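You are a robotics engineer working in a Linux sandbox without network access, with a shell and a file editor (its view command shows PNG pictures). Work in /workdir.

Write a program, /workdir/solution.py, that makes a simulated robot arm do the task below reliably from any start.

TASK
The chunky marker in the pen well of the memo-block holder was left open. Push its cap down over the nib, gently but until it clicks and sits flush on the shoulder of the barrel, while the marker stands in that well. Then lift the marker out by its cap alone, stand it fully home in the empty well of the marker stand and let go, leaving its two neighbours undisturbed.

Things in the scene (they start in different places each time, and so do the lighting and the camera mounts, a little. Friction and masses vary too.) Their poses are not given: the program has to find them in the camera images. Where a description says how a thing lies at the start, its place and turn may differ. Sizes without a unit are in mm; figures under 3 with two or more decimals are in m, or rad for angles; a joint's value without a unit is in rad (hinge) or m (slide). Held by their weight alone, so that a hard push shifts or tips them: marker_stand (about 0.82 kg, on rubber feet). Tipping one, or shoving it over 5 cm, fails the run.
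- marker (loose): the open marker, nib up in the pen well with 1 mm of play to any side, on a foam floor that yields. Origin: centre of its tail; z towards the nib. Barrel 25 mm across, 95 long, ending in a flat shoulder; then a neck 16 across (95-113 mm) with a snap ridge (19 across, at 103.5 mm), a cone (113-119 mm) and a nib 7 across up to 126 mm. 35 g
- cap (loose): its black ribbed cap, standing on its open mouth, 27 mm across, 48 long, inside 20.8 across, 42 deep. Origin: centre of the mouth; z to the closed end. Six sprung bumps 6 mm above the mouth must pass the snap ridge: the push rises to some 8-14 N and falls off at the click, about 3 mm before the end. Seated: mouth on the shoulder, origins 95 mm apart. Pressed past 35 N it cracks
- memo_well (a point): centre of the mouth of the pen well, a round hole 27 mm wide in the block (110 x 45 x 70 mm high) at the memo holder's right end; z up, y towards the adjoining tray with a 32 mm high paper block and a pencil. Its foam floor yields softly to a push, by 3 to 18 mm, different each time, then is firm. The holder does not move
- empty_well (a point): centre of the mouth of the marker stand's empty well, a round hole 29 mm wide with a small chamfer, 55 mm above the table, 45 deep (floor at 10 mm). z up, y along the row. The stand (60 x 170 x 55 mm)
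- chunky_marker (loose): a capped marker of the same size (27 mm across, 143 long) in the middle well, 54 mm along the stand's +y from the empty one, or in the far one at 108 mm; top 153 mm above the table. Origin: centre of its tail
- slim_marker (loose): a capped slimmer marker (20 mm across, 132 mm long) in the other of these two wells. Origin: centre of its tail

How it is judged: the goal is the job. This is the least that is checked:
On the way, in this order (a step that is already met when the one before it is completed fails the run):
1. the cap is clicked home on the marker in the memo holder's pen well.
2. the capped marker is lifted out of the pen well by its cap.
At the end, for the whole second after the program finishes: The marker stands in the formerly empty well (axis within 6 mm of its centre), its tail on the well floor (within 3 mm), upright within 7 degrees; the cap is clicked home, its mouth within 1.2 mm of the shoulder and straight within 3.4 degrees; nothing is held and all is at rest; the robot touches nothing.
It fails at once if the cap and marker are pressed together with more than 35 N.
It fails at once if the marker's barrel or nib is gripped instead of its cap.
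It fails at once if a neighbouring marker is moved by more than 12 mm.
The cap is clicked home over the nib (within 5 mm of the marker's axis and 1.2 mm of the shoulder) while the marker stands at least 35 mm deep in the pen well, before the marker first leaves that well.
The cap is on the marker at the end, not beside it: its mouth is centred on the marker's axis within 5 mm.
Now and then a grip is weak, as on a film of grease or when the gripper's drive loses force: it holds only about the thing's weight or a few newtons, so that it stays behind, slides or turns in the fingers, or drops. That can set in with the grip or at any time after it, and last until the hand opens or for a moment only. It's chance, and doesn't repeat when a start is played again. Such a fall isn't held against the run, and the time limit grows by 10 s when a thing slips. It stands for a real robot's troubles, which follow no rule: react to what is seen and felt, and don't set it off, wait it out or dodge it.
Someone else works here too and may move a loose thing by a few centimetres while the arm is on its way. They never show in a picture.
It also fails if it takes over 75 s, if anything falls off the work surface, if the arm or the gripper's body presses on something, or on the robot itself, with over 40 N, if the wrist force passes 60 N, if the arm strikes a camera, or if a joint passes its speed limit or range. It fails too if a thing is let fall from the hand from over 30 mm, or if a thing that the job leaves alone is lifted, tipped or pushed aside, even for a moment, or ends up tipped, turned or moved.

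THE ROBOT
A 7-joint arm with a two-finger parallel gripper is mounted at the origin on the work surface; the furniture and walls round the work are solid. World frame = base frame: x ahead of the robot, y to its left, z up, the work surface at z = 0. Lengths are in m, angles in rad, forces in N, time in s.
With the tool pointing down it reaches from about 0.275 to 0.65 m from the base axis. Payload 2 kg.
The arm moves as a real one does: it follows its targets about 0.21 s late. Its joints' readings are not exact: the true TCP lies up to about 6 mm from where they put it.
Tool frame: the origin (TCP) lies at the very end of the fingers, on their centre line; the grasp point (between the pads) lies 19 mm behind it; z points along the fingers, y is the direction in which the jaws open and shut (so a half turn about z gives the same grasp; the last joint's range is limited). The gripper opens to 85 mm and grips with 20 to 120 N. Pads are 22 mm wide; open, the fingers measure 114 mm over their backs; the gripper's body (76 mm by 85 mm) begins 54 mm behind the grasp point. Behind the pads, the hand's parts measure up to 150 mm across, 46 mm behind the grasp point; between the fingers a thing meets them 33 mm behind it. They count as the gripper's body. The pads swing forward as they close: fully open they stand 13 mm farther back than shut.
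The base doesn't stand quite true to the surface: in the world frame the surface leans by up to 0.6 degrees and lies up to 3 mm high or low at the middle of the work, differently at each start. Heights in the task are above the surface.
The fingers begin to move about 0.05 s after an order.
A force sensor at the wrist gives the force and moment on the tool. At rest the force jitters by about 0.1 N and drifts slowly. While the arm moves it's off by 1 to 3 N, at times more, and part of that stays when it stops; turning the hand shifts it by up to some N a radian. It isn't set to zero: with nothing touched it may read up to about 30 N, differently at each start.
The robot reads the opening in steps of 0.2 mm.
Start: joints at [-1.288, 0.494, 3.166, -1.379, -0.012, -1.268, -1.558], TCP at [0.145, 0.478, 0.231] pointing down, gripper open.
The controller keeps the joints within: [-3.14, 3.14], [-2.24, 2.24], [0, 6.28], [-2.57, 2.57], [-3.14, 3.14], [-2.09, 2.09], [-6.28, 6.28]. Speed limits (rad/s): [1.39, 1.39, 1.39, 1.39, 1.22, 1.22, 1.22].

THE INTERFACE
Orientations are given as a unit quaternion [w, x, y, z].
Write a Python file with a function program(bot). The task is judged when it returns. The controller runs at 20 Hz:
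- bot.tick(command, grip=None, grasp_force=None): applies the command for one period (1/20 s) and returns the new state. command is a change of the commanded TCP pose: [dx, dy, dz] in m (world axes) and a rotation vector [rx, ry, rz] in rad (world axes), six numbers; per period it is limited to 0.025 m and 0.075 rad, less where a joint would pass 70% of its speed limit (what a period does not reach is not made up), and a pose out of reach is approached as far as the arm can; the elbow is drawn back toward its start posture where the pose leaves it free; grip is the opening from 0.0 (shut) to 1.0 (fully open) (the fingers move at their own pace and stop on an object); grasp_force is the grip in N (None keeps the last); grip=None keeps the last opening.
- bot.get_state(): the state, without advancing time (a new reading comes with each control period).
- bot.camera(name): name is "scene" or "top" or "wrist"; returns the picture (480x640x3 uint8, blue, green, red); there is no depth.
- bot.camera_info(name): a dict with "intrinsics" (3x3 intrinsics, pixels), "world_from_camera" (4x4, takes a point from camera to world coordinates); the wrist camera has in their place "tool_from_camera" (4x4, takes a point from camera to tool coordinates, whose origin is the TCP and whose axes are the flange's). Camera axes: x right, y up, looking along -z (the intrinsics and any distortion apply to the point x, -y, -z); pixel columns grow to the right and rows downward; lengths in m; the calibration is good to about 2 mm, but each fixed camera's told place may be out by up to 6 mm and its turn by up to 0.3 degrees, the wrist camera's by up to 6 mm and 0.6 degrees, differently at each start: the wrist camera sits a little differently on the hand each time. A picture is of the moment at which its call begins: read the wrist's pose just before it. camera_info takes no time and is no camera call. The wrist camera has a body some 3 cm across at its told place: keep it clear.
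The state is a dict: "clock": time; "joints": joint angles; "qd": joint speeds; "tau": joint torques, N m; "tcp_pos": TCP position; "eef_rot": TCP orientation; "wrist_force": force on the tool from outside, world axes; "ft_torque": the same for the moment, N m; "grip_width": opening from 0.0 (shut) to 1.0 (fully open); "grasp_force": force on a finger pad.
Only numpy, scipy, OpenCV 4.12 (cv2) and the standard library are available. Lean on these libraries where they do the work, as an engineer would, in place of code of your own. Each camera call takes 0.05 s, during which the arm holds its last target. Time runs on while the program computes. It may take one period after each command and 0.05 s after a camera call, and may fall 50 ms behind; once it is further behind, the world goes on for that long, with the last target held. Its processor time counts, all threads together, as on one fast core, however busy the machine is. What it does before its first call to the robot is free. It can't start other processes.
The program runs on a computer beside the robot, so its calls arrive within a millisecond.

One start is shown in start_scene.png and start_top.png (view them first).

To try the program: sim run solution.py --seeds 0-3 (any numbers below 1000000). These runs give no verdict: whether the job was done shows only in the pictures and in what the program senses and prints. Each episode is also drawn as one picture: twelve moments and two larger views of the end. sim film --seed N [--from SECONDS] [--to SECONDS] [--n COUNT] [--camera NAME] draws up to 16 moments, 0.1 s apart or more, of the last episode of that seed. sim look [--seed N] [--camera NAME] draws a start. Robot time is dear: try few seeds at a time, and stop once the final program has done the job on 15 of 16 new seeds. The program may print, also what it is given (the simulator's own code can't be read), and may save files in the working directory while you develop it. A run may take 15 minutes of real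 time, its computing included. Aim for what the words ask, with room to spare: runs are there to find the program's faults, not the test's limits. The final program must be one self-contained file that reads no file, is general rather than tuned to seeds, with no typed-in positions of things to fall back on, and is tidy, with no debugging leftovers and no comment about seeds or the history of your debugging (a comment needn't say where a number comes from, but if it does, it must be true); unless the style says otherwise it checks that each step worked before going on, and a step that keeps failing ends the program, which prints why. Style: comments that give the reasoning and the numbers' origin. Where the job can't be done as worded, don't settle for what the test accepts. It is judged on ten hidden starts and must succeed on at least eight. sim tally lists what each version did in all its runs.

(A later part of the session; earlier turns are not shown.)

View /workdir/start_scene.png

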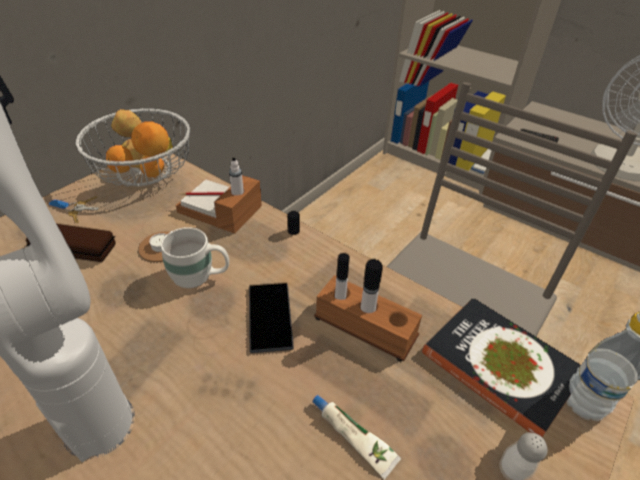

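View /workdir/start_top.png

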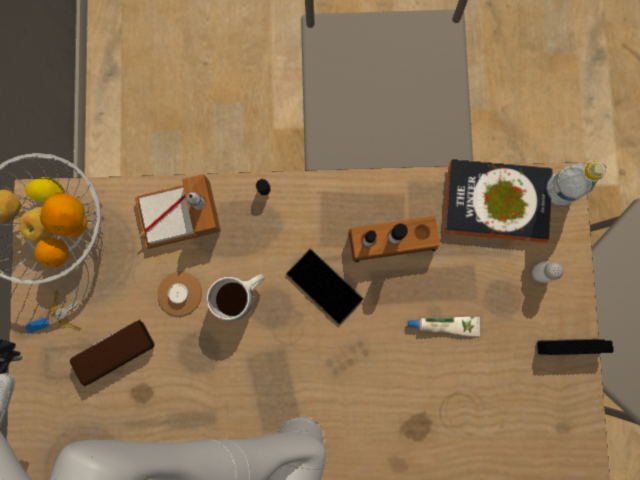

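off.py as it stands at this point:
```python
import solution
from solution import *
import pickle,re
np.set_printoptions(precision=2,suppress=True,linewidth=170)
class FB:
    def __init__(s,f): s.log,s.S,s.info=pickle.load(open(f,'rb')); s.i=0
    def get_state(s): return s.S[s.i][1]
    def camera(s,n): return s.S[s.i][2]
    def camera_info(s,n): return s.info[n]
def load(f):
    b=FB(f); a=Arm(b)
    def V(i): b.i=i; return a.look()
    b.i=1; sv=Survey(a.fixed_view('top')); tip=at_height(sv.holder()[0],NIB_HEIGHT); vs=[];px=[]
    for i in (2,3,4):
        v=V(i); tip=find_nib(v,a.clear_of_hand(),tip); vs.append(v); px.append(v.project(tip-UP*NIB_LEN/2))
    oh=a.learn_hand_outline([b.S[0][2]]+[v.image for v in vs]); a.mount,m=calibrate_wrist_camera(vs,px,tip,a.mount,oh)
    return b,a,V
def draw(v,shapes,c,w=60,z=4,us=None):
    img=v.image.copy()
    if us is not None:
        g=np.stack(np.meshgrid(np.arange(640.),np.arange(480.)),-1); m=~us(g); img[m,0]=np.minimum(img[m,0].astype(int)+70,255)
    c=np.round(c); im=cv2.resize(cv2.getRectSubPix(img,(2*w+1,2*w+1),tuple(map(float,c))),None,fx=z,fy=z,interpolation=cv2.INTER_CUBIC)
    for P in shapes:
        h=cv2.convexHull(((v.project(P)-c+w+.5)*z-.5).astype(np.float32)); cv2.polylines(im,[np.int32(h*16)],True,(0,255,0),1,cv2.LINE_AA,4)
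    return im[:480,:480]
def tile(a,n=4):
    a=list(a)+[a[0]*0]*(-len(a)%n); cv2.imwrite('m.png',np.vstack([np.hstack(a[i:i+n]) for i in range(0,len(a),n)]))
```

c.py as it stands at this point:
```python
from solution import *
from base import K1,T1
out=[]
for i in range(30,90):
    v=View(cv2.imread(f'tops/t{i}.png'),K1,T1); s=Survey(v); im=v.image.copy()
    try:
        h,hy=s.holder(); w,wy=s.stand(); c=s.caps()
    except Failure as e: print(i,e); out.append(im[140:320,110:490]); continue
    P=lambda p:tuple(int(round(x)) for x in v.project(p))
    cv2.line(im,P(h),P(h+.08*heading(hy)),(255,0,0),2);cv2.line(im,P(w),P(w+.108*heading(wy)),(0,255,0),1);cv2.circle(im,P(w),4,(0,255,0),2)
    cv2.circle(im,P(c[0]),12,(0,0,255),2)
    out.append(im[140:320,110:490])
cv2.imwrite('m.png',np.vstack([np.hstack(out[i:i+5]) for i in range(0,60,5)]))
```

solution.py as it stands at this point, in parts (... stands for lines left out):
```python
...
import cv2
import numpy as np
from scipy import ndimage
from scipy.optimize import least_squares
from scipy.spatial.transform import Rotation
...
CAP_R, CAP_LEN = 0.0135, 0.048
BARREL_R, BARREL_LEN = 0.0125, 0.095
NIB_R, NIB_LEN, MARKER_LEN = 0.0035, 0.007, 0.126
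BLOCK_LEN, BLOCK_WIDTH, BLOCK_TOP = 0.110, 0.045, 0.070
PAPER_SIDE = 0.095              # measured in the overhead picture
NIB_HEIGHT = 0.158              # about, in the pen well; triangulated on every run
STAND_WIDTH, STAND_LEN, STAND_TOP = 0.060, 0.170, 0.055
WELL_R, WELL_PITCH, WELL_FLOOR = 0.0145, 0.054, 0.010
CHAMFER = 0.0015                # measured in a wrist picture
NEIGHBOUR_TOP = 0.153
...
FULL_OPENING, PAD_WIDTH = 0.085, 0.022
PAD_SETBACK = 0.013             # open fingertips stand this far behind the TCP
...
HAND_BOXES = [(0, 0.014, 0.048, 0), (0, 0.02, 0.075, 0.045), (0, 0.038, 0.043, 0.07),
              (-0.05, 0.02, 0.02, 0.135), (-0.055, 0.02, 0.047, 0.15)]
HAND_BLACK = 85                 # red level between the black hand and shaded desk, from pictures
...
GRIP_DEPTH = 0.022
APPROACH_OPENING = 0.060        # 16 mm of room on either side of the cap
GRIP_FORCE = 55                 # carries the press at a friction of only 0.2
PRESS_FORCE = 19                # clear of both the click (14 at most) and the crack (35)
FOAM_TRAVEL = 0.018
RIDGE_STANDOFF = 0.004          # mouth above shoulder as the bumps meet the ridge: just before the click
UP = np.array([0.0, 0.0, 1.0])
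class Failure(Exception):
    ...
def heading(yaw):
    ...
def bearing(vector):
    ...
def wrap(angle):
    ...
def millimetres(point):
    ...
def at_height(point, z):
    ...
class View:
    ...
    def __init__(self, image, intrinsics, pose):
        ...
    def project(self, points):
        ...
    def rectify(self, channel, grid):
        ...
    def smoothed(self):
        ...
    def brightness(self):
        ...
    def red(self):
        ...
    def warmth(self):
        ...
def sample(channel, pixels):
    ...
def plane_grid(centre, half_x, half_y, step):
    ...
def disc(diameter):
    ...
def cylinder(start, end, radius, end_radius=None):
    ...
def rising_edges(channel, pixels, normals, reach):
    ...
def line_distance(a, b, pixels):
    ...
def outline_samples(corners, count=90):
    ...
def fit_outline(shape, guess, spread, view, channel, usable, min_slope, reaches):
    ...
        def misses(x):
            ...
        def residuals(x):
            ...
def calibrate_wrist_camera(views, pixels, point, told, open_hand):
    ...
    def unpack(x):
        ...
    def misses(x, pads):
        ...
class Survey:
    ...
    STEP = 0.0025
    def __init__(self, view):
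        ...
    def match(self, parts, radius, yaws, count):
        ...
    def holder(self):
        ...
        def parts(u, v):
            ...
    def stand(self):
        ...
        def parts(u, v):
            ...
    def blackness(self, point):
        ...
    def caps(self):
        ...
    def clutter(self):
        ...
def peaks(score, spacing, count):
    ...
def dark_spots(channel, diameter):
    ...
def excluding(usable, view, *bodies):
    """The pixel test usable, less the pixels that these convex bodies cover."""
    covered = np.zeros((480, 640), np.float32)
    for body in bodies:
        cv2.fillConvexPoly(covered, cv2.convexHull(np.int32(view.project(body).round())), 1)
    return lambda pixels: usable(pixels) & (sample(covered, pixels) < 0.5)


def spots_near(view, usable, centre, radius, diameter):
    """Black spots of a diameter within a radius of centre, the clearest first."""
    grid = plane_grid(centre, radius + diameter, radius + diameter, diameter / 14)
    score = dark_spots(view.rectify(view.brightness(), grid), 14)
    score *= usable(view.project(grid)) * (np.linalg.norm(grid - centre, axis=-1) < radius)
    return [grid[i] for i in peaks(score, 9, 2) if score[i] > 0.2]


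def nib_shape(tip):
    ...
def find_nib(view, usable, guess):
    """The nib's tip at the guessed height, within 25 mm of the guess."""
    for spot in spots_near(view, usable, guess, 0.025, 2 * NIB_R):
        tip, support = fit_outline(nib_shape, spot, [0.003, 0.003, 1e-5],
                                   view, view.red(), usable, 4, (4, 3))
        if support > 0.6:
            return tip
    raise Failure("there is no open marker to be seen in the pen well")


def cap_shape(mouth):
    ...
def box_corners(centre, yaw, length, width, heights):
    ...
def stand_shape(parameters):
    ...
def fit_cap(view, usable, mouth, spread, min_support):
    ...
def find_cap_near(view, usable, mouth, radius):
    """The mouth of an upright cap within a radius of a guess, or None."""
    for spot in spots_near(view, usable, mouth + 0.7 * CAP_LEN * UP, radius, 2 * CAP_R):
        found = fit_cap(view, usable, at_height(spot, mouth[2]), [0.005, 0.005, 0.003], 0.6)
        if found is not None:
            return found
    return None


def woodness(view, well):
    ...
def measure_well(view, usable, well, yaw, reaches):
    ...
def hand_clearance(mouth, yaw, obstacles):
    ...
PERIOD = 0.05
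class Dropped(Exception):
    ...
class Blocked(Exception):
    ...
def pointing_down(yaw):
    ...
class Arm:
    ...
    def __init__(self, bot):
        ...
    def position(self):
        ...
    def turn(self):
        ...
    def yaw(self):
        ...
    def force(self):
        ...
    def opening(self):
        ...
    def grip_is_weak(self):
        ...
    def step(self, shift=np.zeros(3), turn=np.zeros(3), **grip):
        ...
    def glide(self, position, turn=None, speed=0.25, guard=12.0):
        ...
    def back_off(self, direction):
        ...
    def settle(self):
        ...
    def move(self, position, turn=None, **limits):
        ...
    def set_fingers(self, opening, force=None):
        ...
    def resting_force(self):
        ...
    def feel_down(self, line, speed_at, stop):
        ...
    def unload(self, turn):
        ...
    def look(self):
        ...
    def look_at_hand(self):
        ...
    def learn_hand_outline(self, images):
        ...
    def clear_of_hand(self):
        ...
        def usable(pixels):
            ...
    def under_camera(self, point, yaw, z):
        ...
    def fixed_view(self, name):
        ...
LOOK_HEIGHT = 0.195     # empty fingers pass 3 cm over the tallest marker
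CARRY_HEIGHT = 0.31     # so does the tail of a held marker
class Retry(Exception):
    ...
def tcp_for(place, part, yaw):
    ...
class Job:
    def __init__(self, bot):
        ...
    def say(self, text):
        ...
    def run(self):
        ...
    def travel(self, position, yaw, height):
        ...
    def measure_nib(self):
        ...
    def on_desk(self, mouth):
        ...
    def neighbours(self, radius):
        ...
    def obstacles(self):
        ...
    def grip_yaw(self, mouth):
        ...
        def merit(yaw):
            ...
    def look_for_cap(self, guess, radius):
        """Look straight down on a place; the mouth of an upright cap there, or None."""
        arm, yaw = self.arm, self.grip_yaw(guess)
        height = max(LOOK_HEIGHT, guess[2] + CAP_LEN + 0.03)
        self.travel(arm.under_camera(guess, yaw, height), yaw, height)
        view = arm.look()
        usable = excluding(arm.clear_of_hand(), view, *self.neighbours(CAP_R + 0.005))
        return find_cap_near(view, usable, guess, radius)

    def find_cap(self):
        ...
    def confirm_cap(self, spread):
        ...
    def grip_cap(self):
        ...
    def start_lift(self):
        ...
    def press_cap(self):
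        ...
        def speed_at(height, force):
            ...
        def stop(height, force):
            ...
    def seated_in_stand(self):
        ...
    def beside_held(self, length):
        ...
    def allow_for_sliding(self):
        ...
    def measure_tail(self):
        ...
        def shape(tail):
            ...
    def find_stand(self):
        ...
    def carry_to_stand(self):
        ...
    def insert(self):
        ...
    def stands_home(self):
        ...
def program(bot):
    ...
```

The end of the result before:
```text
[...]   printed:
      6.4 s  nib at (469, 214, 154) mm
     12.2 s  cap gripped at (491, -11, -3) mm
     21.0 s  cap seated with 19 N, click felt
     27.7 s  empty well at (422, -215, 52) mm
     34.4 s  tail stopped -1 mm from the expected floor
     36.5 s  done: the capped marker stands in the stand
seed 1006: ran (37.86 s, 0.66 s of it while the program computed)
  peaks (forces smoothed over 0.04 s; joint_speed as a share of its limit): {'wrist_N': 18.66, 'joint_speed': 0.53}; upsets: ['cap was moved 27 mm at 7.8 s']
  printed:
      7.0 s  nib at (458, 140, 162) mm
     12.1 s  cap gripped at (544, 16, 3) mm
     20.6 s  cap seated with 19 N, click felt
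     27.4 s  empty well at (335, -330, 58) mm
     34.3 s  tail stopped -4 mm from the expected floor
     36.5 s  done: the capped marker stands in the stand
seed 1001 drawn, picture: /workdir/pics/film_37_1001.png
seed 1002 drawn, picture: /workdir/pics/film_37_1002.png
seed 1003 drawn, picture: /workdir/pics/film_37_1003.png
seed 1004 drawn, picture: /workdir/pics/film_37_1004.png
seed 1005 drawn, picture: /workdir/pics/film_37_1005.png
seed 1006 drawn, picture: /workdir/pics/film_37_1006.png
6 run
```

```bash
cd /workdir; sim run solution.py --seeds 1007-1011 | grep -v "nib at\|drawn"; sim run solution.py --seeds 1012-1016 | grep -v "nib at\|drawn"; sim tally | tail -3
python3 -c "
import cv2,glob,numpy as np
a=[]
for s in range(1001,1017):
    im=cv2.imread(glob.glob(f'pics/film_*_{s}.png')[0]); x=np.hstack([cv2.resize(im[520:660,1020:1180],(240,210)),im[760:970,190:410]])
    a.append(cv2.putText(x.copy(),str(s),(4,16),0,.6,(255,255,255),2))
cv2.imwrite('m.png',np.vstack([np.hstack(a[i:i+4]) for i in range(0,16,4)]))"
```

View /workdir/m.png

```text
seed 1007: ran (37.76 s, 0.81 s of it while the program computed)
  peaks (forces smoothed over 0.04 s; joint_speed as a share of its limit): {'wrist_N': 18.98, 'joint_speed': 0.52}; upsets: ['cap was moved 19 mm at 4.0 s']
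  printed:
     12.5 s  cap gripped at (479, -27, -3) mm
     21.0 s  cap seated with 19 N, click felt
     27.8 s  empty well at (359, -314, 52) mm
     34.2 s  tail stopped +1 mm from the expected floor
     36.4 s  done: the capped marker stands in the stand
seed 1008: ran (40.83 s, 0.83 s of it while the program computed)
  peaks (forces smoothed over 0.04 s; joint_speed as a share of its limit): {'wrist_N': 18.89, 'joint_speed': 0.56}; upsets: ['cap was moved 19 mm at 8.6 s']
  printed:
     15.0 s  cap gripped at (542, -137, 1) mm
     24.7 s  cap seated with 19 N, click felt
     30.7 s  empty well at (427, -135, 56) mm
     37.3 s  tail stopped -1 mm from the expected floor
     39.5 s  done: the capped marker stands in the stand
seed 1009: ran (55.75 s, 0.9 s of it while the program computed)
  peaks (forces smoothed over 0.04 s; joint_speed as a share of its limit): {'wrist_N': 19.21, 'joint_speed': 0.58}; upsets: ['cap was moved 32 mm at 3.0 s']
  printed:
     12.4 s  cap gripped at (398, 12, -1) mm
     14.8 s  the grip went weak on lifting
     22.6 s  cap gripped at (398, 13, -2) mm
     24.9 s  the grip went weak on lifting
     31.8 s  cap gripped at (398, 13, -1) mm
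     39.5 s  cap seated with 19 N, click felt
     45.5 s  empty well at (408, -175, 54) mm
     52.1 s  tail stopped -0 mm from the expected floor
     54.4 s  done: the capped marker stands in the stand
seed 1010: ran (38.63 s, 0.78 s of it while the program computed)
  peaks (forces smoothed over 0.04 s; joint_speed as a share of its limit): {'wrist_N': 18.96, 'joint_speed': 0.54}
  printed:
     13.0 s  cap gripped at (492, 104, 7) mm
     21.6 s  cap seated with 19 N, click felt
     28.5 s  empty well at (330, -334, 62) mm
     35.1 s  tail stopped -2 mm from the expected floor
     37.3 s  done: the capped marker stands in the stand
seed 1011: ran (37.81 s, 0.71 s of it while the program computed)
  peaks (forces smoothed over 0.04 s; joint_speed as a share of its limit): {'wrist_N': 19.1, 'joint_speed': 0.51}; upsets: ['cap was moved 32 mm at 7.7 s']
  printed:
     12.4 s  cap gripped at (486, -6, -0) mm
     21.4 s  cap seated with 19 N, click felt
     27.8 s  empty well at (460, -220, 55) mm
     34.3 s  tail stopped -0 mm from the expected floor
     36.5 s  done: the capped marker stands in the stand
5 run
seed 1012: ran (38.48 s, 0.72 s of it while the program computed)
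  peaks (forces smoothed over 0.04 s; joint_speed as a share of its limit): {'wrist_N': 18.78, 'joint_speed': 0.53}
  printed:
     12.6 s  cap gripped at (457, -12, 1) mm
     21.4 s  cap seated with 19 N, click felt
     28.7 s  empty well at (342, -331, 56) mm
     35.0 s  tail stopped +3 mm from the expected floor
     37.1 s  done: the capped marker stands in the stand
seed 1013: ran (37.75 s, 0.5 s of it while the program computed)
  peaks (forces smoothed over 0.04 s; joint_speed as a share of its limit): {'wrist_N': 19.13, 'joint_speed': 0.51}; upsets: ['cap was moved 30 mm at 7.8 s']
  printed:
     12.8 s  cap gripped at (447, -61, -5) mm
     21.4 s  cap seated with 19 N, click felt
     27.6 s  empty well at (509, -244, 50) mm
     34.2 s  tail stopped -0 mm from the expected floor
     36.4 s  done: the capped marker stands in the stand
seed 1014: ran (36.98 s, 0.72 s of it while the program computed)
  peaks (forces smoothed over 0.04 s; joint_speed as a share of its limit): {'wrist_N': 18.99, 'joint_speed': 0.55}
  printed:
     12.3 s  cap gripped at (425, 31, -4) mm
     20.4 s  cap seated with 19 N, click felt
     27.0 s  empty well at (332, -290, 51) mm
     33.4 s  tail stopped +2 mm from the expected floor
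     35.6 s  done: the capped marker stands in the stand
seed 1015: ran (11.93 s, 0.68 s of it while the program computed)
  peaks (forces smoothed over 0.04 s; joint_speed as a share of its limit): {'wrist_N': 1.11, 'joint_speed': 0.68}; upsets: ['cap was moved 29 mm at 7.4 s']
  printed:
    Stopped: the cap is not standing upright anywhere it could have come to rest
seed 1016: ran (37.28 s, 0.53 s of it while the program computed)
  peaks (forces smoothed over 0.04 s; joint_speed as a share of its limit): {'wrist_N': 19.03, 'joint_speed': 0.54}; upsets: ['cap was moved 24 mm at 7.4 s']
  printed:
     11.8 s  cap gripped at (404, 132, -1) mm
     20.6 s  cap seated with 19 N, click felt
     27.2 s  empty well at (450, -208, 54) mm
     33.7 s  tail stopped +0 mm from the expected floor
     35.9 s  done: the capped marker stands in the stand
5 run
version 9, dev.py: 4 runs, on seeds 38,47,60,71; peak wrist force 19 N, highest fall 1 mm, largest shift of a thing to be left alone 0 mm
version 10, f1.py: 1 runs, on seeds 45; peak wrist force 19 N, highest fall 3 mm, largest shift of a thing to be left alone 0 mm
version 11, solution.py as it stands: 16 runs, on seeds 1001-1016; peak wrist force 19 N, highest fall 1 mm, largest shift of a thing to be left alone 0 mm
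```

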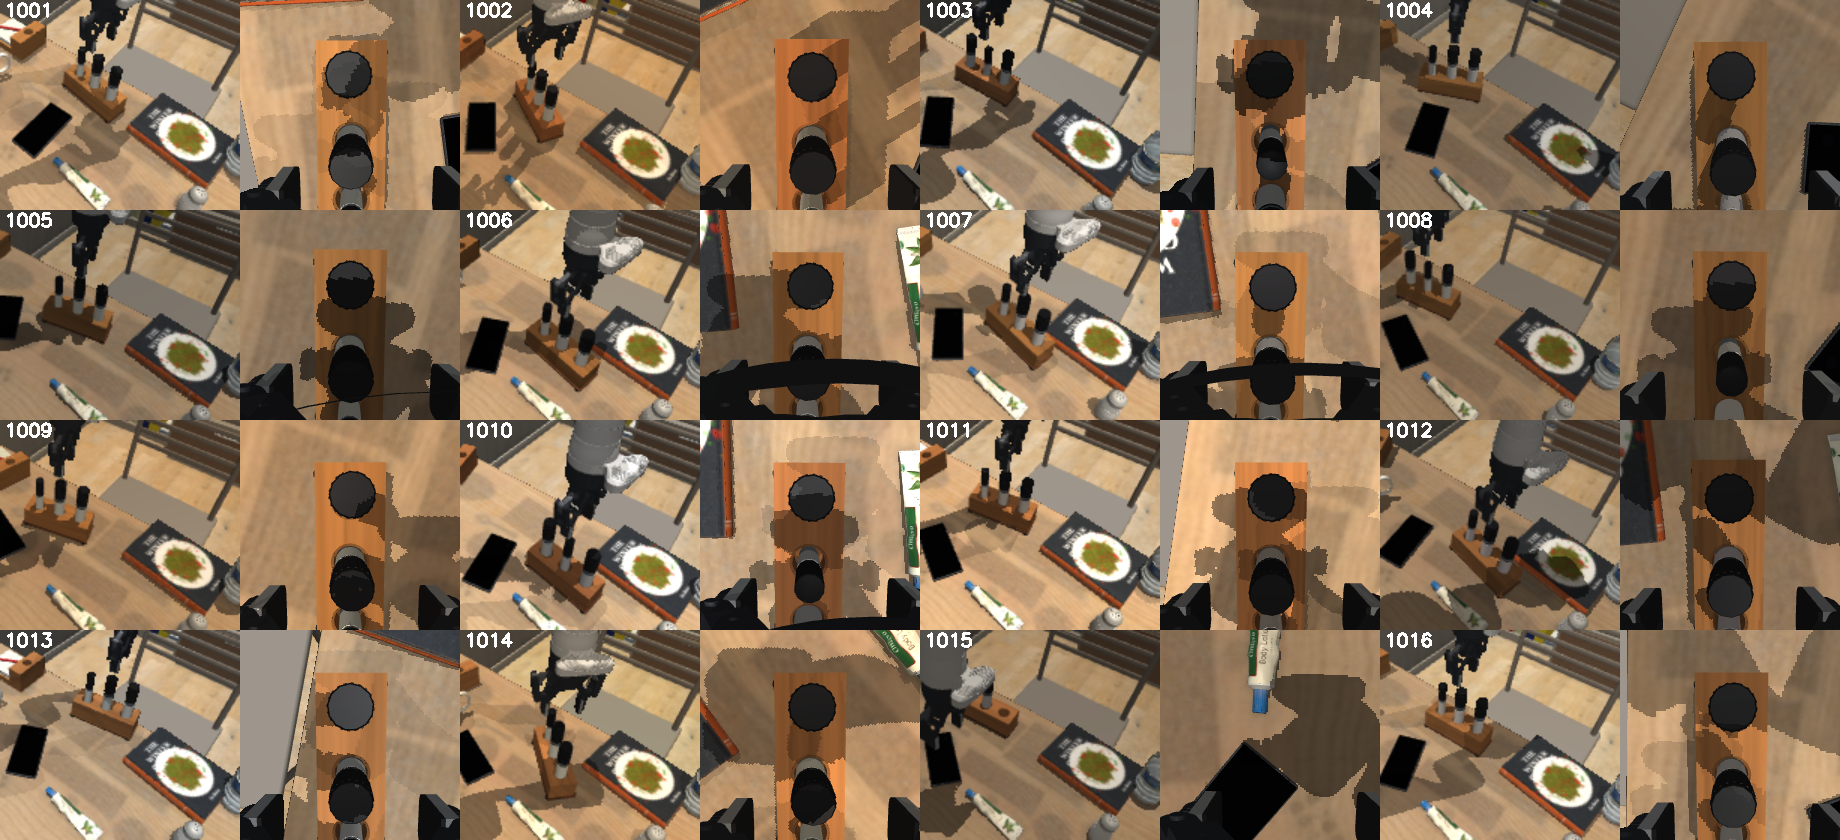

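```bash
cd /workdir; sim film --seed 1015 --from 7.2 --to 9.2 --n 6 --camera wrist
```

```text
picture: /workdir/pics/part_1_1015.png
```

View /workdir/pics/part_1_1015.png

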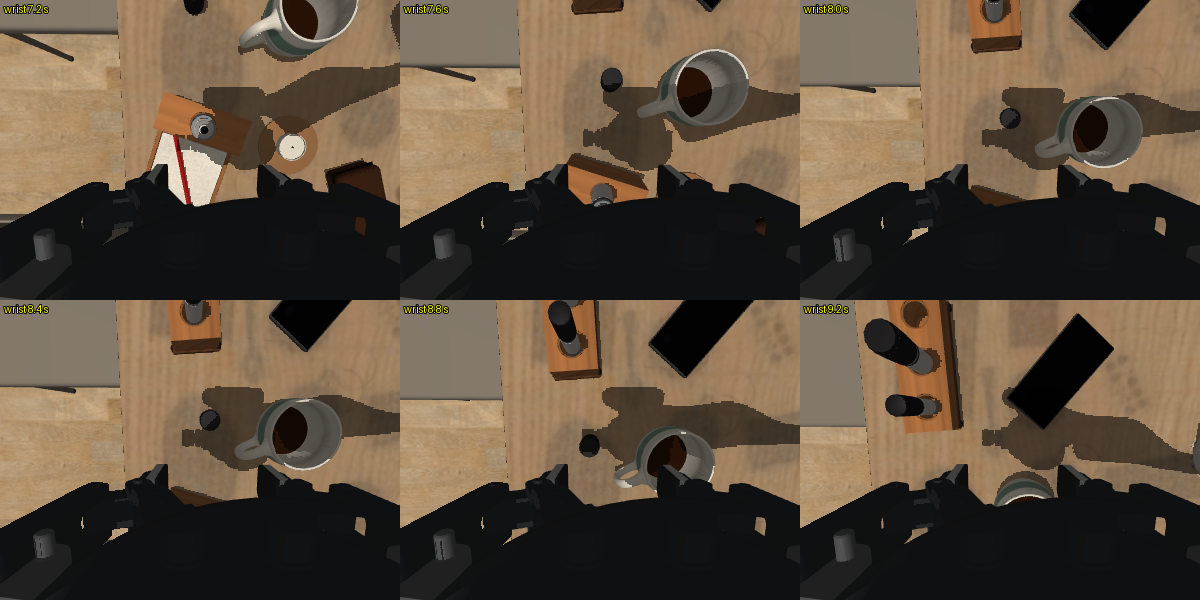

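```bash
cd /workdir; cp solution.py v11.py; cat solution.py rec.py > dev.py; sim run dev.py --seeds 1015 | tee o.txt | tail -4; f=$(grep -o 'd/r[0-9]*.pkl' o.txt); cat > c.py <<E
from off import *
b,a,V=load('$f'); print(len(b.S)); b.i=1; c=at_height(Survey(a.fixed_view('top')).caps()[0],0)
v=V(5); us=a.clear_of_hand(); out=[]
for sp in spots_near(v,us,c+.034*UP,.07,.027):
    p,s=fit_outline(cap_shape,at_height(sp,0),[.005,.005,.003],v,v.red(),us,4,(10,5,2.5)); print(sp*1e3,p*1e3,s)
    out+=[draw(v,[],v.project(sp),40,6),draw(v,[cap_shape(at_height(sp,0)),cap_shape(p)],v.project(sp),40,6)]
tile(out or [draw(v,[],v.project(c),80,3)])
E
python3 c.py
```

View /workdir/m.png

```text
    Stopped: the cap is not standing upright anywhere it could have come to rest
    saved d/r280642.pkl
seed 1015 drawn, picture: /workdir/pics/film_48_1015.png
1 run
7
[447.36  89.93  34.  ] [444.68  88.57  -0.94] 0.26666666666666666
```

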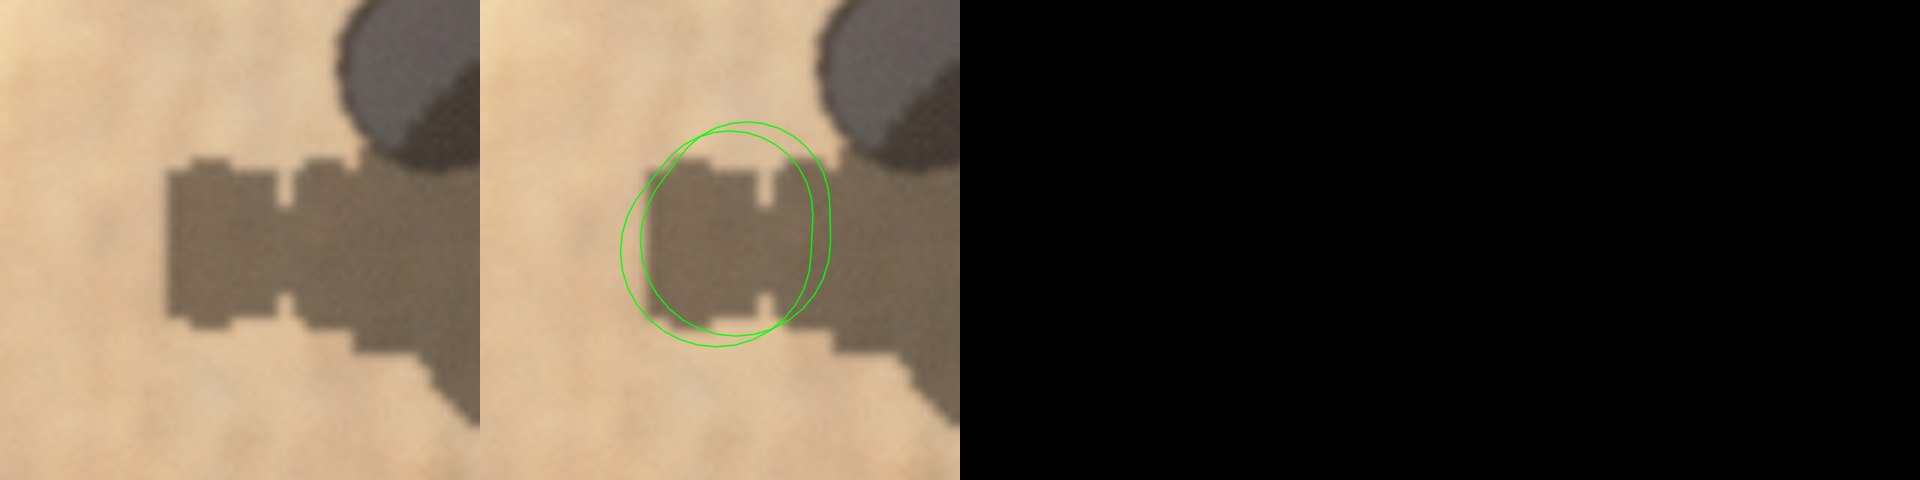

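```bash
cd /workdir; python3 - <<'E'
s=open('solution.py').read()
def rep(a,b):
    global s
    assert s.count(a)==1,(a,s.count(a)); s=s.replace(a,b)
rep('''def spots_near(view, usable, centre, radius, diameter):
    """Black spots of a diameter within a radius of centre, the clearest first."""''','''def spots_near(view, channel, usable, centre, radius, diameter):
    """Dark spots of a diameter within a radius of centre, the clearest first."""''')
rep("dark_spots(view.rectify(view.brightness(), grid), 14)","dark_spots(view.rectify(channel, grid), 14)")
rep("peaks(score, 9, 2) if score[i] > 0.2]","peaks(score, 9, 4) if score[i] > 0.1]")
rep("spots_near(view, usable, guess, 0.025,","spots_near(view, view.brightness(), usable, guess, 0.025,")
rep('''    for spot in spots_near(view, usable, mouth + 0.7''','''    # The cap's lit top can be as bright as the desk in shadow, but never as warm.
    channel = view.brightness() + 1.5 * view.warmth()
    for spot in spots_near(view, channel, usable, mouth + 0.7''')
rep('''        height = max(LOOK_HEIGHT, guess[2] + CAP_LEN + 0.03)
        self.travel(arm.under_camera(guess, yaw, height), yaw, height)
        view = arm.look()
        usable = excluding(arm.clear_of_hand(), view, *self.neighbours(CAP_R + 0.005))
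        return find_cap_near(view, usable, guess, radius)
''','''        # A second look from higher up moves the hand's shadow and shows more.
        for rise in (0.0, 0.05):
            height = max(LOOK_HEIGHT, guess[2] + CAP_LEN + 0.03) + rise
            self.travel(arm.under_camera(guess, yaw, height), yaw, height)
            view = arm.look()
            usable = excluding(arm.clear_of_hand(), view, *self.neighbours(CAP_R + 0.005))
            mouth = find_cap_near(view, usable, guess, radius)
            if mouth is not None:
                return mouth
        return None
''')
open('solution.py','w').write(s)
E
cat > c.py <<'E'
from off import *
import glob
for f in sorted(glob.glob('d/r*.pkl')):
    try: b,a,V=load(f)
    except Exception as e: continue     # recordings of the older look sequence
    b.i=1; sv=Survey(a.fixed_view('top')); c=at_height(sv.caps()[0],0); r=[]
    v=V(5); us=a.clear_of_hand()
    for sp in spots_near(v,v.brightness()+1.5*v.warmth(),us,c+.034*UP,.07,.027):
        p,s=fit_outline(cap_shape,at_height(sp,0),[.005,.005,.003],v,v.red(),us,4,(10,5,2.5)); r.append(round(float(s),2))
    v=V(len(b.S)-1); g=at_height(v.origin,.105); m=find_cap_near(v,a.clear_of_hand(),g,.015)
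    print(f,r,'end',None if m is None else (m-g)*1e3)
E
python3 c.py
```

```text
d/r092510.pkl [0.96, 0.28] end [0.96 0.22 2.23]
d/r118459.pkl [0.97, 0.27, 0.18] end None
d/r123067.pkl [1.0, 0.31, 0.18, 0.24] end [ 0.3  -0.76  0.99]
d/r170495.pkl [1.0, 0.36, 0.39, 0.18] end None
d/r226028.pkl [0.33, 1.0, 0.17, 0.31] end [-1.12 -0.37  5.14]
d/r280642.pkl [0.99, 0.27] end None
d/r356789.pkl [0.99, 0.53, 0.28] end [ 0.33 -0.18  5.64]
d/r362931.pkl [1.0, 0.16] end [-0.52 -1.18  0.22]
d/r384632.pkl [0.96, 0.12, 0.47, 0.5] end [-0.46  0.54 -0.6 ]
d/r423559.pkl [0.88, 0.57, 0.39, 0.22] end [ 0.52 -0.35  2.75]
d/r504092.pkl [0.97, 0.26, 0.25] end [-0.39 -2.17  0.17]
d/r511115.pkl [1.0, 0.18, 0.3] end None
d/r557713.pkl [0.94, 0.48, 0.27] end [1.39 0.22 4.92]
d/r571289.pkl [0.99, 0.27] end [0.39 0.44 2.68]
d/r609244.pkl [1.0, 0.26, 0.19] end [ 0.48 -0.42  2.43]
d/r742310.pkl [1.0, 0.23] end [-0.65  0.63  4.55]
d/r751310.pkl [0.94, 0.48, 0.31] end [-1.39 -1.43  1.66]
d/r757204.pkl [0.92, 0.32, 0.22, 0.23] end [0.76 0.83 5.24]
d/r766724.pkl [1.0, 0.18, 0.0] end [-0.13  0.67  1.93]
d/r782808.pkl [0.94, 0.29, 0.26, 0.14] end None
d/r868490.pkl [0.92, 0.23, 0.38, 0.22] end None
d/r908202.pkl [1.0] end [0.35 0.36 2.24]
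d/r939669.pkl [1.0, 0.46, 0.44, 0.11] end [-1.63  0.35  4.43]
d/r959287.pkl [1.0, 0.33] end [-0.43 -0.54 -0.9 ]
```

```bash
cd /workdir; python3 - <<'E'
s=open('solution.py').read()
a="        found = fit_cap(view, usable, at_height(spot, mouth[2]), [0.005, 0.005, 0.003], 0.6)\n"
assert a in s
s=s.replace(a,"        # In pictures, over 0.85 of a cap's outline fits and under 0.6 of a shadow's.\n"+a.replace("0.6)","0.72)"))
open('solution.py','w').write(s)
E
python3 -m pyflakes solution.py; sim run solution.py --seeds 1015 | grep -v "nib at\|drawn"; sim run solution.py --seeds 2001-2008 | grep -v "nib at\|drawn\|empty well\|printed"
```

```text
seed 1015: ran (38.36 s, 0.66 s of it while the program computed)
  peaks (forces smoothed over 0.04 s; joint_speed as a share of its limit): {'wrist_N': 19.35, 'joint_speed': 0.55}; upsets: ['cap was moved 29 mm at 7.4 s']
  printed:
     12.6 s  cap gripped at (421, 64, 7) mm
     21.8 s  cap seated with 19 N, click felt
     28.3 s  empty well at (451, -172, 62) mm
     34.9 s  tail stopped -0 mm from the expected floor
     37.0 s  done: the capped marker stands in the stand
1 run
seed 2001: ran (37.3 s, 0.55 s of it while the program computed)
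  peaks (forces smoothed over 0.04 s; joint_speed as a share of its limit): {'wrist_N': 19.15, 'joint_speed': 0.51}
     12.5 s  cap gripped at (527, -72, -4) mm
     20.9 s  cap seated with 19 N, click felt
     33.7 s  tail stopped +2 mm from the expected floor
     36.0 s  done: the capped marker stands in the stand
seed 2002: ran (38.3 s, 0.6 s of it while the program computed)
  peaks (forces smoothed over 0.04 s; joint_speed as a share of its limit): {'wrist_N': 19.0, 'joint_speed': 0.59}
     12.6 s  cap gripped at (446, -32, -1) mm
     21.6 s  cap seated with 19 N, click felt
     34.8 s  tail stopped +3 mm from the expected floor
     37.0 s  done: the capped marker stands in the stand
seed 2003: ran (38.76 s, 0.61 s of it while the program computed)
  peaks (forces smoothed over 0.04 s; joint_speed as a share of its limit): {'wrist_N': 18.91, 'joint_speed': 0.52}
     12.4 s  cap gripped at (472, -8, -3) mm
     21.9 s  cap seated with 19 N, click felt
     35.2 s  tail stopped +2 mm from the expected floor
     37.4 s  done: the capped marker stands in the stand
seed 2004: ran (38.46 s, 0.76 s of it while the program computed)
  peaks (forces smoothed over 0.04 s; joint_speed as a share of its limit): {'wrist_N': 19.1, 'joint_speed': 0.52}; upsets: ['cap was moved 35 mm at 8.2 s']
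     12.7 s  cap gripped at (431, -82, 4) mm
     21.5 s  cap seated with 19 N, click felt
     35.0 s  tail stopped +1 mm from the expected floor
     37.1 s  done: the capped marker stands in the stand
seed 2005: ran (41.82 s, 0.77 s of it while the program computed)
  peaks (forces smoothed over 0.04 s; joint_speed as a share of its limit): {'wrist_N': 18.98, 'joint_speed': 0.52}; upsets: ['cap was moved 27 mm at 8.9 s']
     10.5 s  the cap is no longer where it was seen
     16.4 s  cap gripped at (496, 26, 2) mm
     24.8 s  cap seated with 19 N, click felt
     38.2 s  tail stopped -1 mm from the expected floor
     40.5 s  done: the capped marker stands in the stand
seed 2006: ran (38.86 s, 0.81 s of it while the program computed)
  peaks (forces smoothed over 0.04 s; joint_speed as a share of its limit): {'wrist_N': 18.86, 'joint_speed': 0.52}; upsets: ['cap was moved 24 mm at 3.9 s']
     13.1 s  cap gripped at (421, 152, -5) mm
     22.2 s  cap seated with 19 N, click felt
     35.3 s  tail stopped +1 mm from the expected floor
     37.5 s  done: the capped marker stands in the stand
seed 2007: ran (37.23 s, 0.93 s of it while the program computed)
  peaks (forces smoothed over 0.04 s; joint_speed as a share of its limit): {'wrist_N': 19.09, 'joint_speed': 0.52}; upsets: ['cap was moved 34 mm at 7.8 s']
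     12.7 s  cap gripped at (443, -82, -0) mm
     20.8 s  cap seated with 19 N, click felt
     33.7 s  tail stopped +0 mm from the expected floor
     35.9 s  done: the capped marker stands in the stand
seed 2008: ran (39.39 s, 0.69 s of it while the program computed)
  peaks (forces smoothed over 0.04 s; joint_speed as a share of its limit): {'wrist_N': 18.86, 'joint_speed': 0.53}
     12.8 s  cap gripped at (429, -87, -5) mm
     22.1 s  cap seated with 19 N, click felt
     35.8 s  tail stopped +1 mm from the expected floor
     38.0 s  done: the capped marker stands in the stand
8 run
```

```bash
cd /workdir; sim run solution.py --seeds 2009-2016 | grep -v "nib at\|drawn\|empty well\|printed"; sim tally | tail -3
python3 -c "
import cv2,glob,numpy as np
a=[]
for s in range(2001,2017):
    im=cv2.imread(glob.glob(f'pics/film_*_{s}.png')[0]); x=np.hstack([cv2.resize(im[520:660,1020:1180],(240,210)),im[760:970,190:410]])
    a.append(cv2.putText(x.copy(),str(s),(4,16),0,.6,(255,255,255),2))
cv2.imwrite('m.png',np.vstack([np.hstack(a[i:i+4]) for i in range(0,16,4)]))"; grep -n -i "seed\|debug\|open(" solution.py
```

View /workdir/m.png

```text
seed 2009: ran (37.39 s, 0.69 s of it while the program computed)
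  peaks (forces smoothed over 0.04 s; joint_speed as a share of its limit): {'wrist_N': 19.27, 'joint_speed': 0.51}; upsets: ['cap was moved 31 mm at 2.8 s']
     12.1 s  cap gripped at (470, 66, -3) mm
     20.7 s  cap seated with 19 N, click felt
     33.8 s  tail stopped -3 mm from the expected floor
     36.0 s  done: the capped marker stands in the stand
seed 2010: ran (39.38 s, 0.47 s of it while the program computed)
  peaks (forces smoothed over 0.04 s; joint_speed as a share of its limit): {'wrist_N': 19.06, 'joint_speed': 0.52}
     11.8 s  cap gripped at (453, 70, -3) mm
     20.3 s  cap seated with 19 N, click felt
     30.9 s  the tail has landed on the rim
     35.8 s  tail stopped +0 mm from the expected floor
     38.0 s  done: the capped marker stands in the stand
seed 2011: ran (38.52 s, 0.62 s of it while the program computed)
  peaks (forces smoothed over 0.04 s; joint_speed as a share of its limit): {'wrist_N': 19.19, 'joint_speed': 0.52}; upsets: ['cap was moved 30 mm at 8.2 s']
     12.5 s  cap gripped at (471, -66, -2) mm
     21.6 s  cap seated with 19 N, click felt
     35.0 s  tail stopped +0 mm from the expected floor
     37.2 s  done: the capped marker stands in the stand
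seed 2012: ran (47.0 s, 0.75 s of it while the program computed)
  peaks (forces smoothed over 0.04 s; joint_speed as a share of its limit): {'wrist_N': 18.95, 'joint_speed': 0.52}
     12.7 s  cap gripped at (443, 13, -2) mm
     15.1 s  the grip went weak on lifting
     21.1 s  cap gripped at (443, 13, -3) mm
     30.6 s  cap seated with 19 N, click felt
     43.5 s  tail stopped +2 mm from the expected floor
     45.6 s  done: the capped marker stands in the stand
seed 2013: ran (45.94 s, 0.74 s of it while the program computed)
  peaks (forces smoothed over 0.04 s; joint_speed as a share of its limit): {'wrist_N': 18.99, 'joint_speed': 0.52}; upsets: ['cap was moved 24 mm at 7.8 s']
     12.8 s  cap gripped at (435, -50, -0) mm
     21.9 s  cap seated with 19 N, click felt
     32.6 s  the tail has landed on the rim
     35.3 s  the tail has landed on the rim
     38.3 s  the tail has landed on the rim
     41.1 s  the tail has landed on the rim
     44.0 s  the tail has landed on the rim
    Stopped: the marker does not go into the well
seed 2014: ran (39.39 s, 0.69 s of it while the program computed)
  peaks (forces smoothed over 0.04 s; joint_speed as a share of its limit): {'wrist_N': 19.0, 'joint_speed': 0.55}; upsets: ['cap was moved 28 mm at 3.9 s']
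     13.2 s  cap gripped at (416, 44, 2) mm
     22.0 s  cap seated with 19 N, click felt
     35.8 s  tail stopped -2 mm from the expected floor
     38.0 s  done: the capped marker stands in the stand
seed 2015: ran (36.66 s, 0.61 s of it while the program computed)
  peaks (forces smoothed over 0.04 s; joint_speed as a share of its limit): {'wrist_N': 18.82, 'joint_speed': 0.52}; upsets: ['cap was moved 31 mm at 7.4 s']
     12.3 s  cap gripped at (491, -29, -4) mm
     20.5 s  cap seated with 19 N, click felt
     33.1 s  tail stopped +2 mm from the expected floor
     35.3 s  done: the capped marker stands in the stand
seed 2016: ran (42.98 s, 0.68 s of it while the program computed)
  peaks (forces smoothed over 0.04 s; joint_speed as a share of its limit): {'wrist_N': 19.18, 'joint_speed': 0.53}; upsets: ['cap was moved 34 mm at 9.6 s']
     10.7 s  the cap is no longer where it was seen
     16.6 s  cap gripped at (467, -85, 0) mm
     26.1 s  cap seated with 19 N, click felt
     39.4 s  tail stopped -1 mm from the expected floor
     41.6 s  done: the capped marker stands in the stand
8 run
version 11, solution.py: 16 runs, on seeds 1001-1016; peak wrist force 19 N, highest fall 1 mm, largest shift of a thing to be left alone 0 mm
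version 12, dev.py: 1 runs, on seeds 1015; peak wrist force 1 N, highest fall 0 mm, largest shift of a thing to be left alone 0 mm
version 13, solution.py as it stands: 17 runs, on seeds 1015,2001-2016; peak wrist force 19 N, highest fall 1 mm, largest shift of a thing to be left alone 0 mm
```

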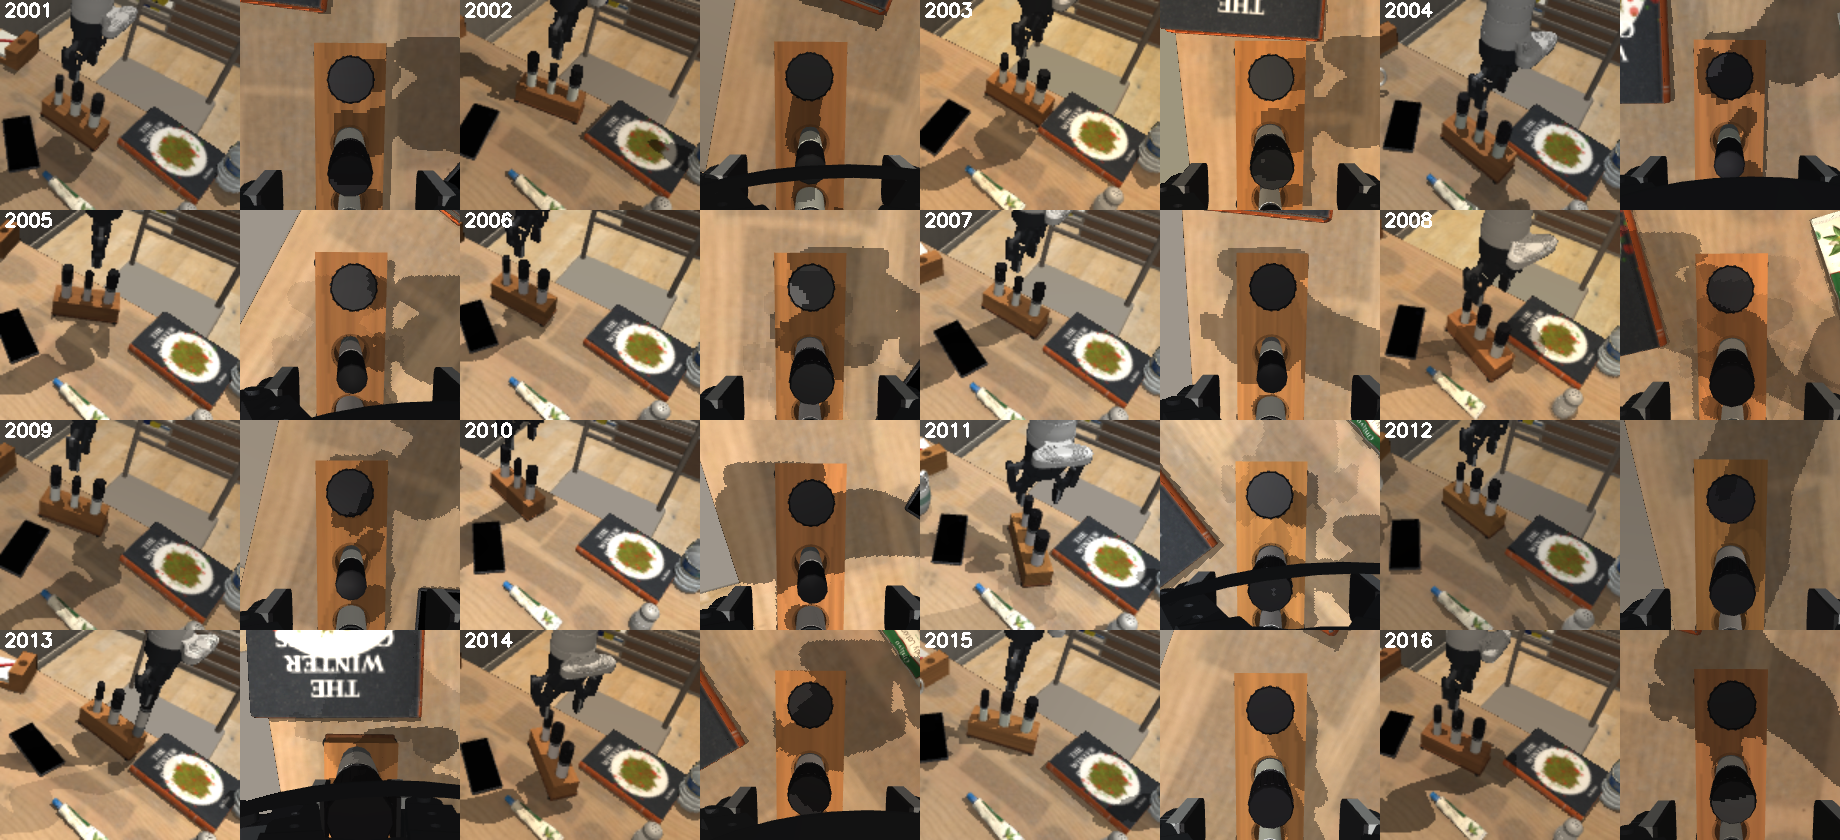

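```bash
cd /workdir; sim film --seed 2013 --from 25.5 --to 32.5 --n 6 --camera wrist | awk '{print $2}' | xargs -I{} cp {} m.png;  sim film --seed 2010 --from 23.8 --to 30.8 --n 6 --camera wrist | awk '{print $2}' | xargs -I{} cp {} m2.png
```

View /workdir/m.png

View /workdir/m2.png

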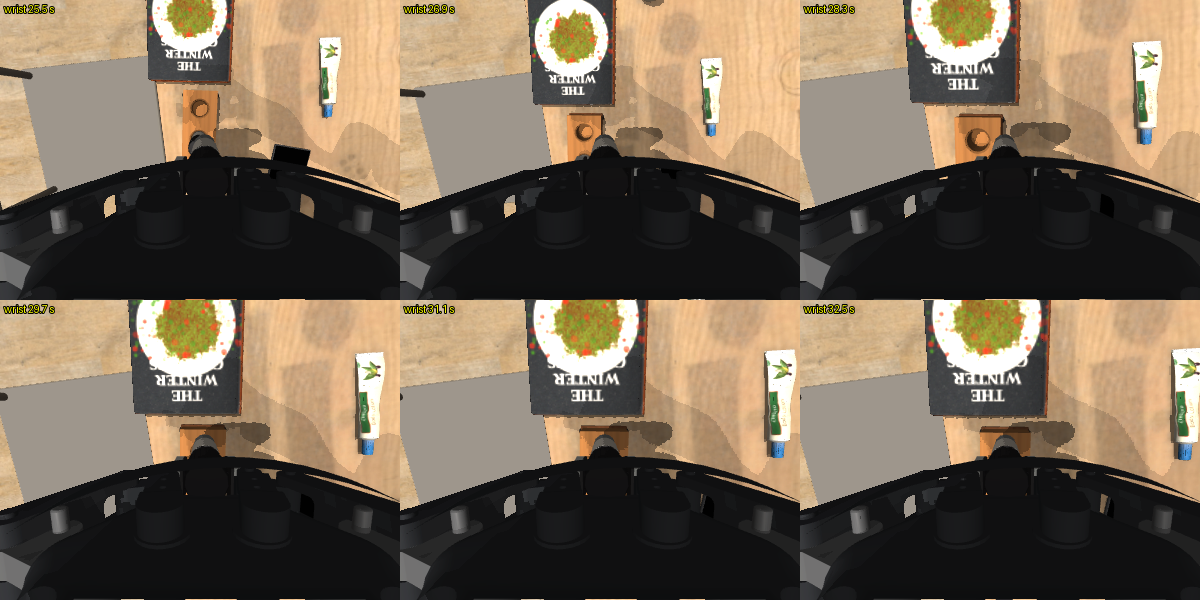

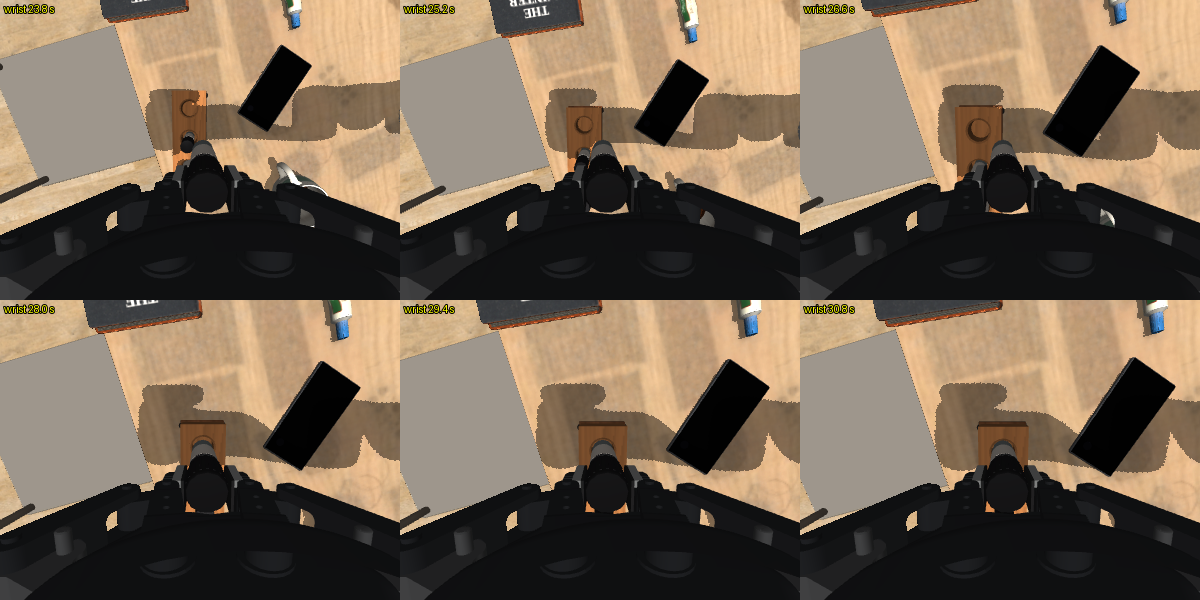

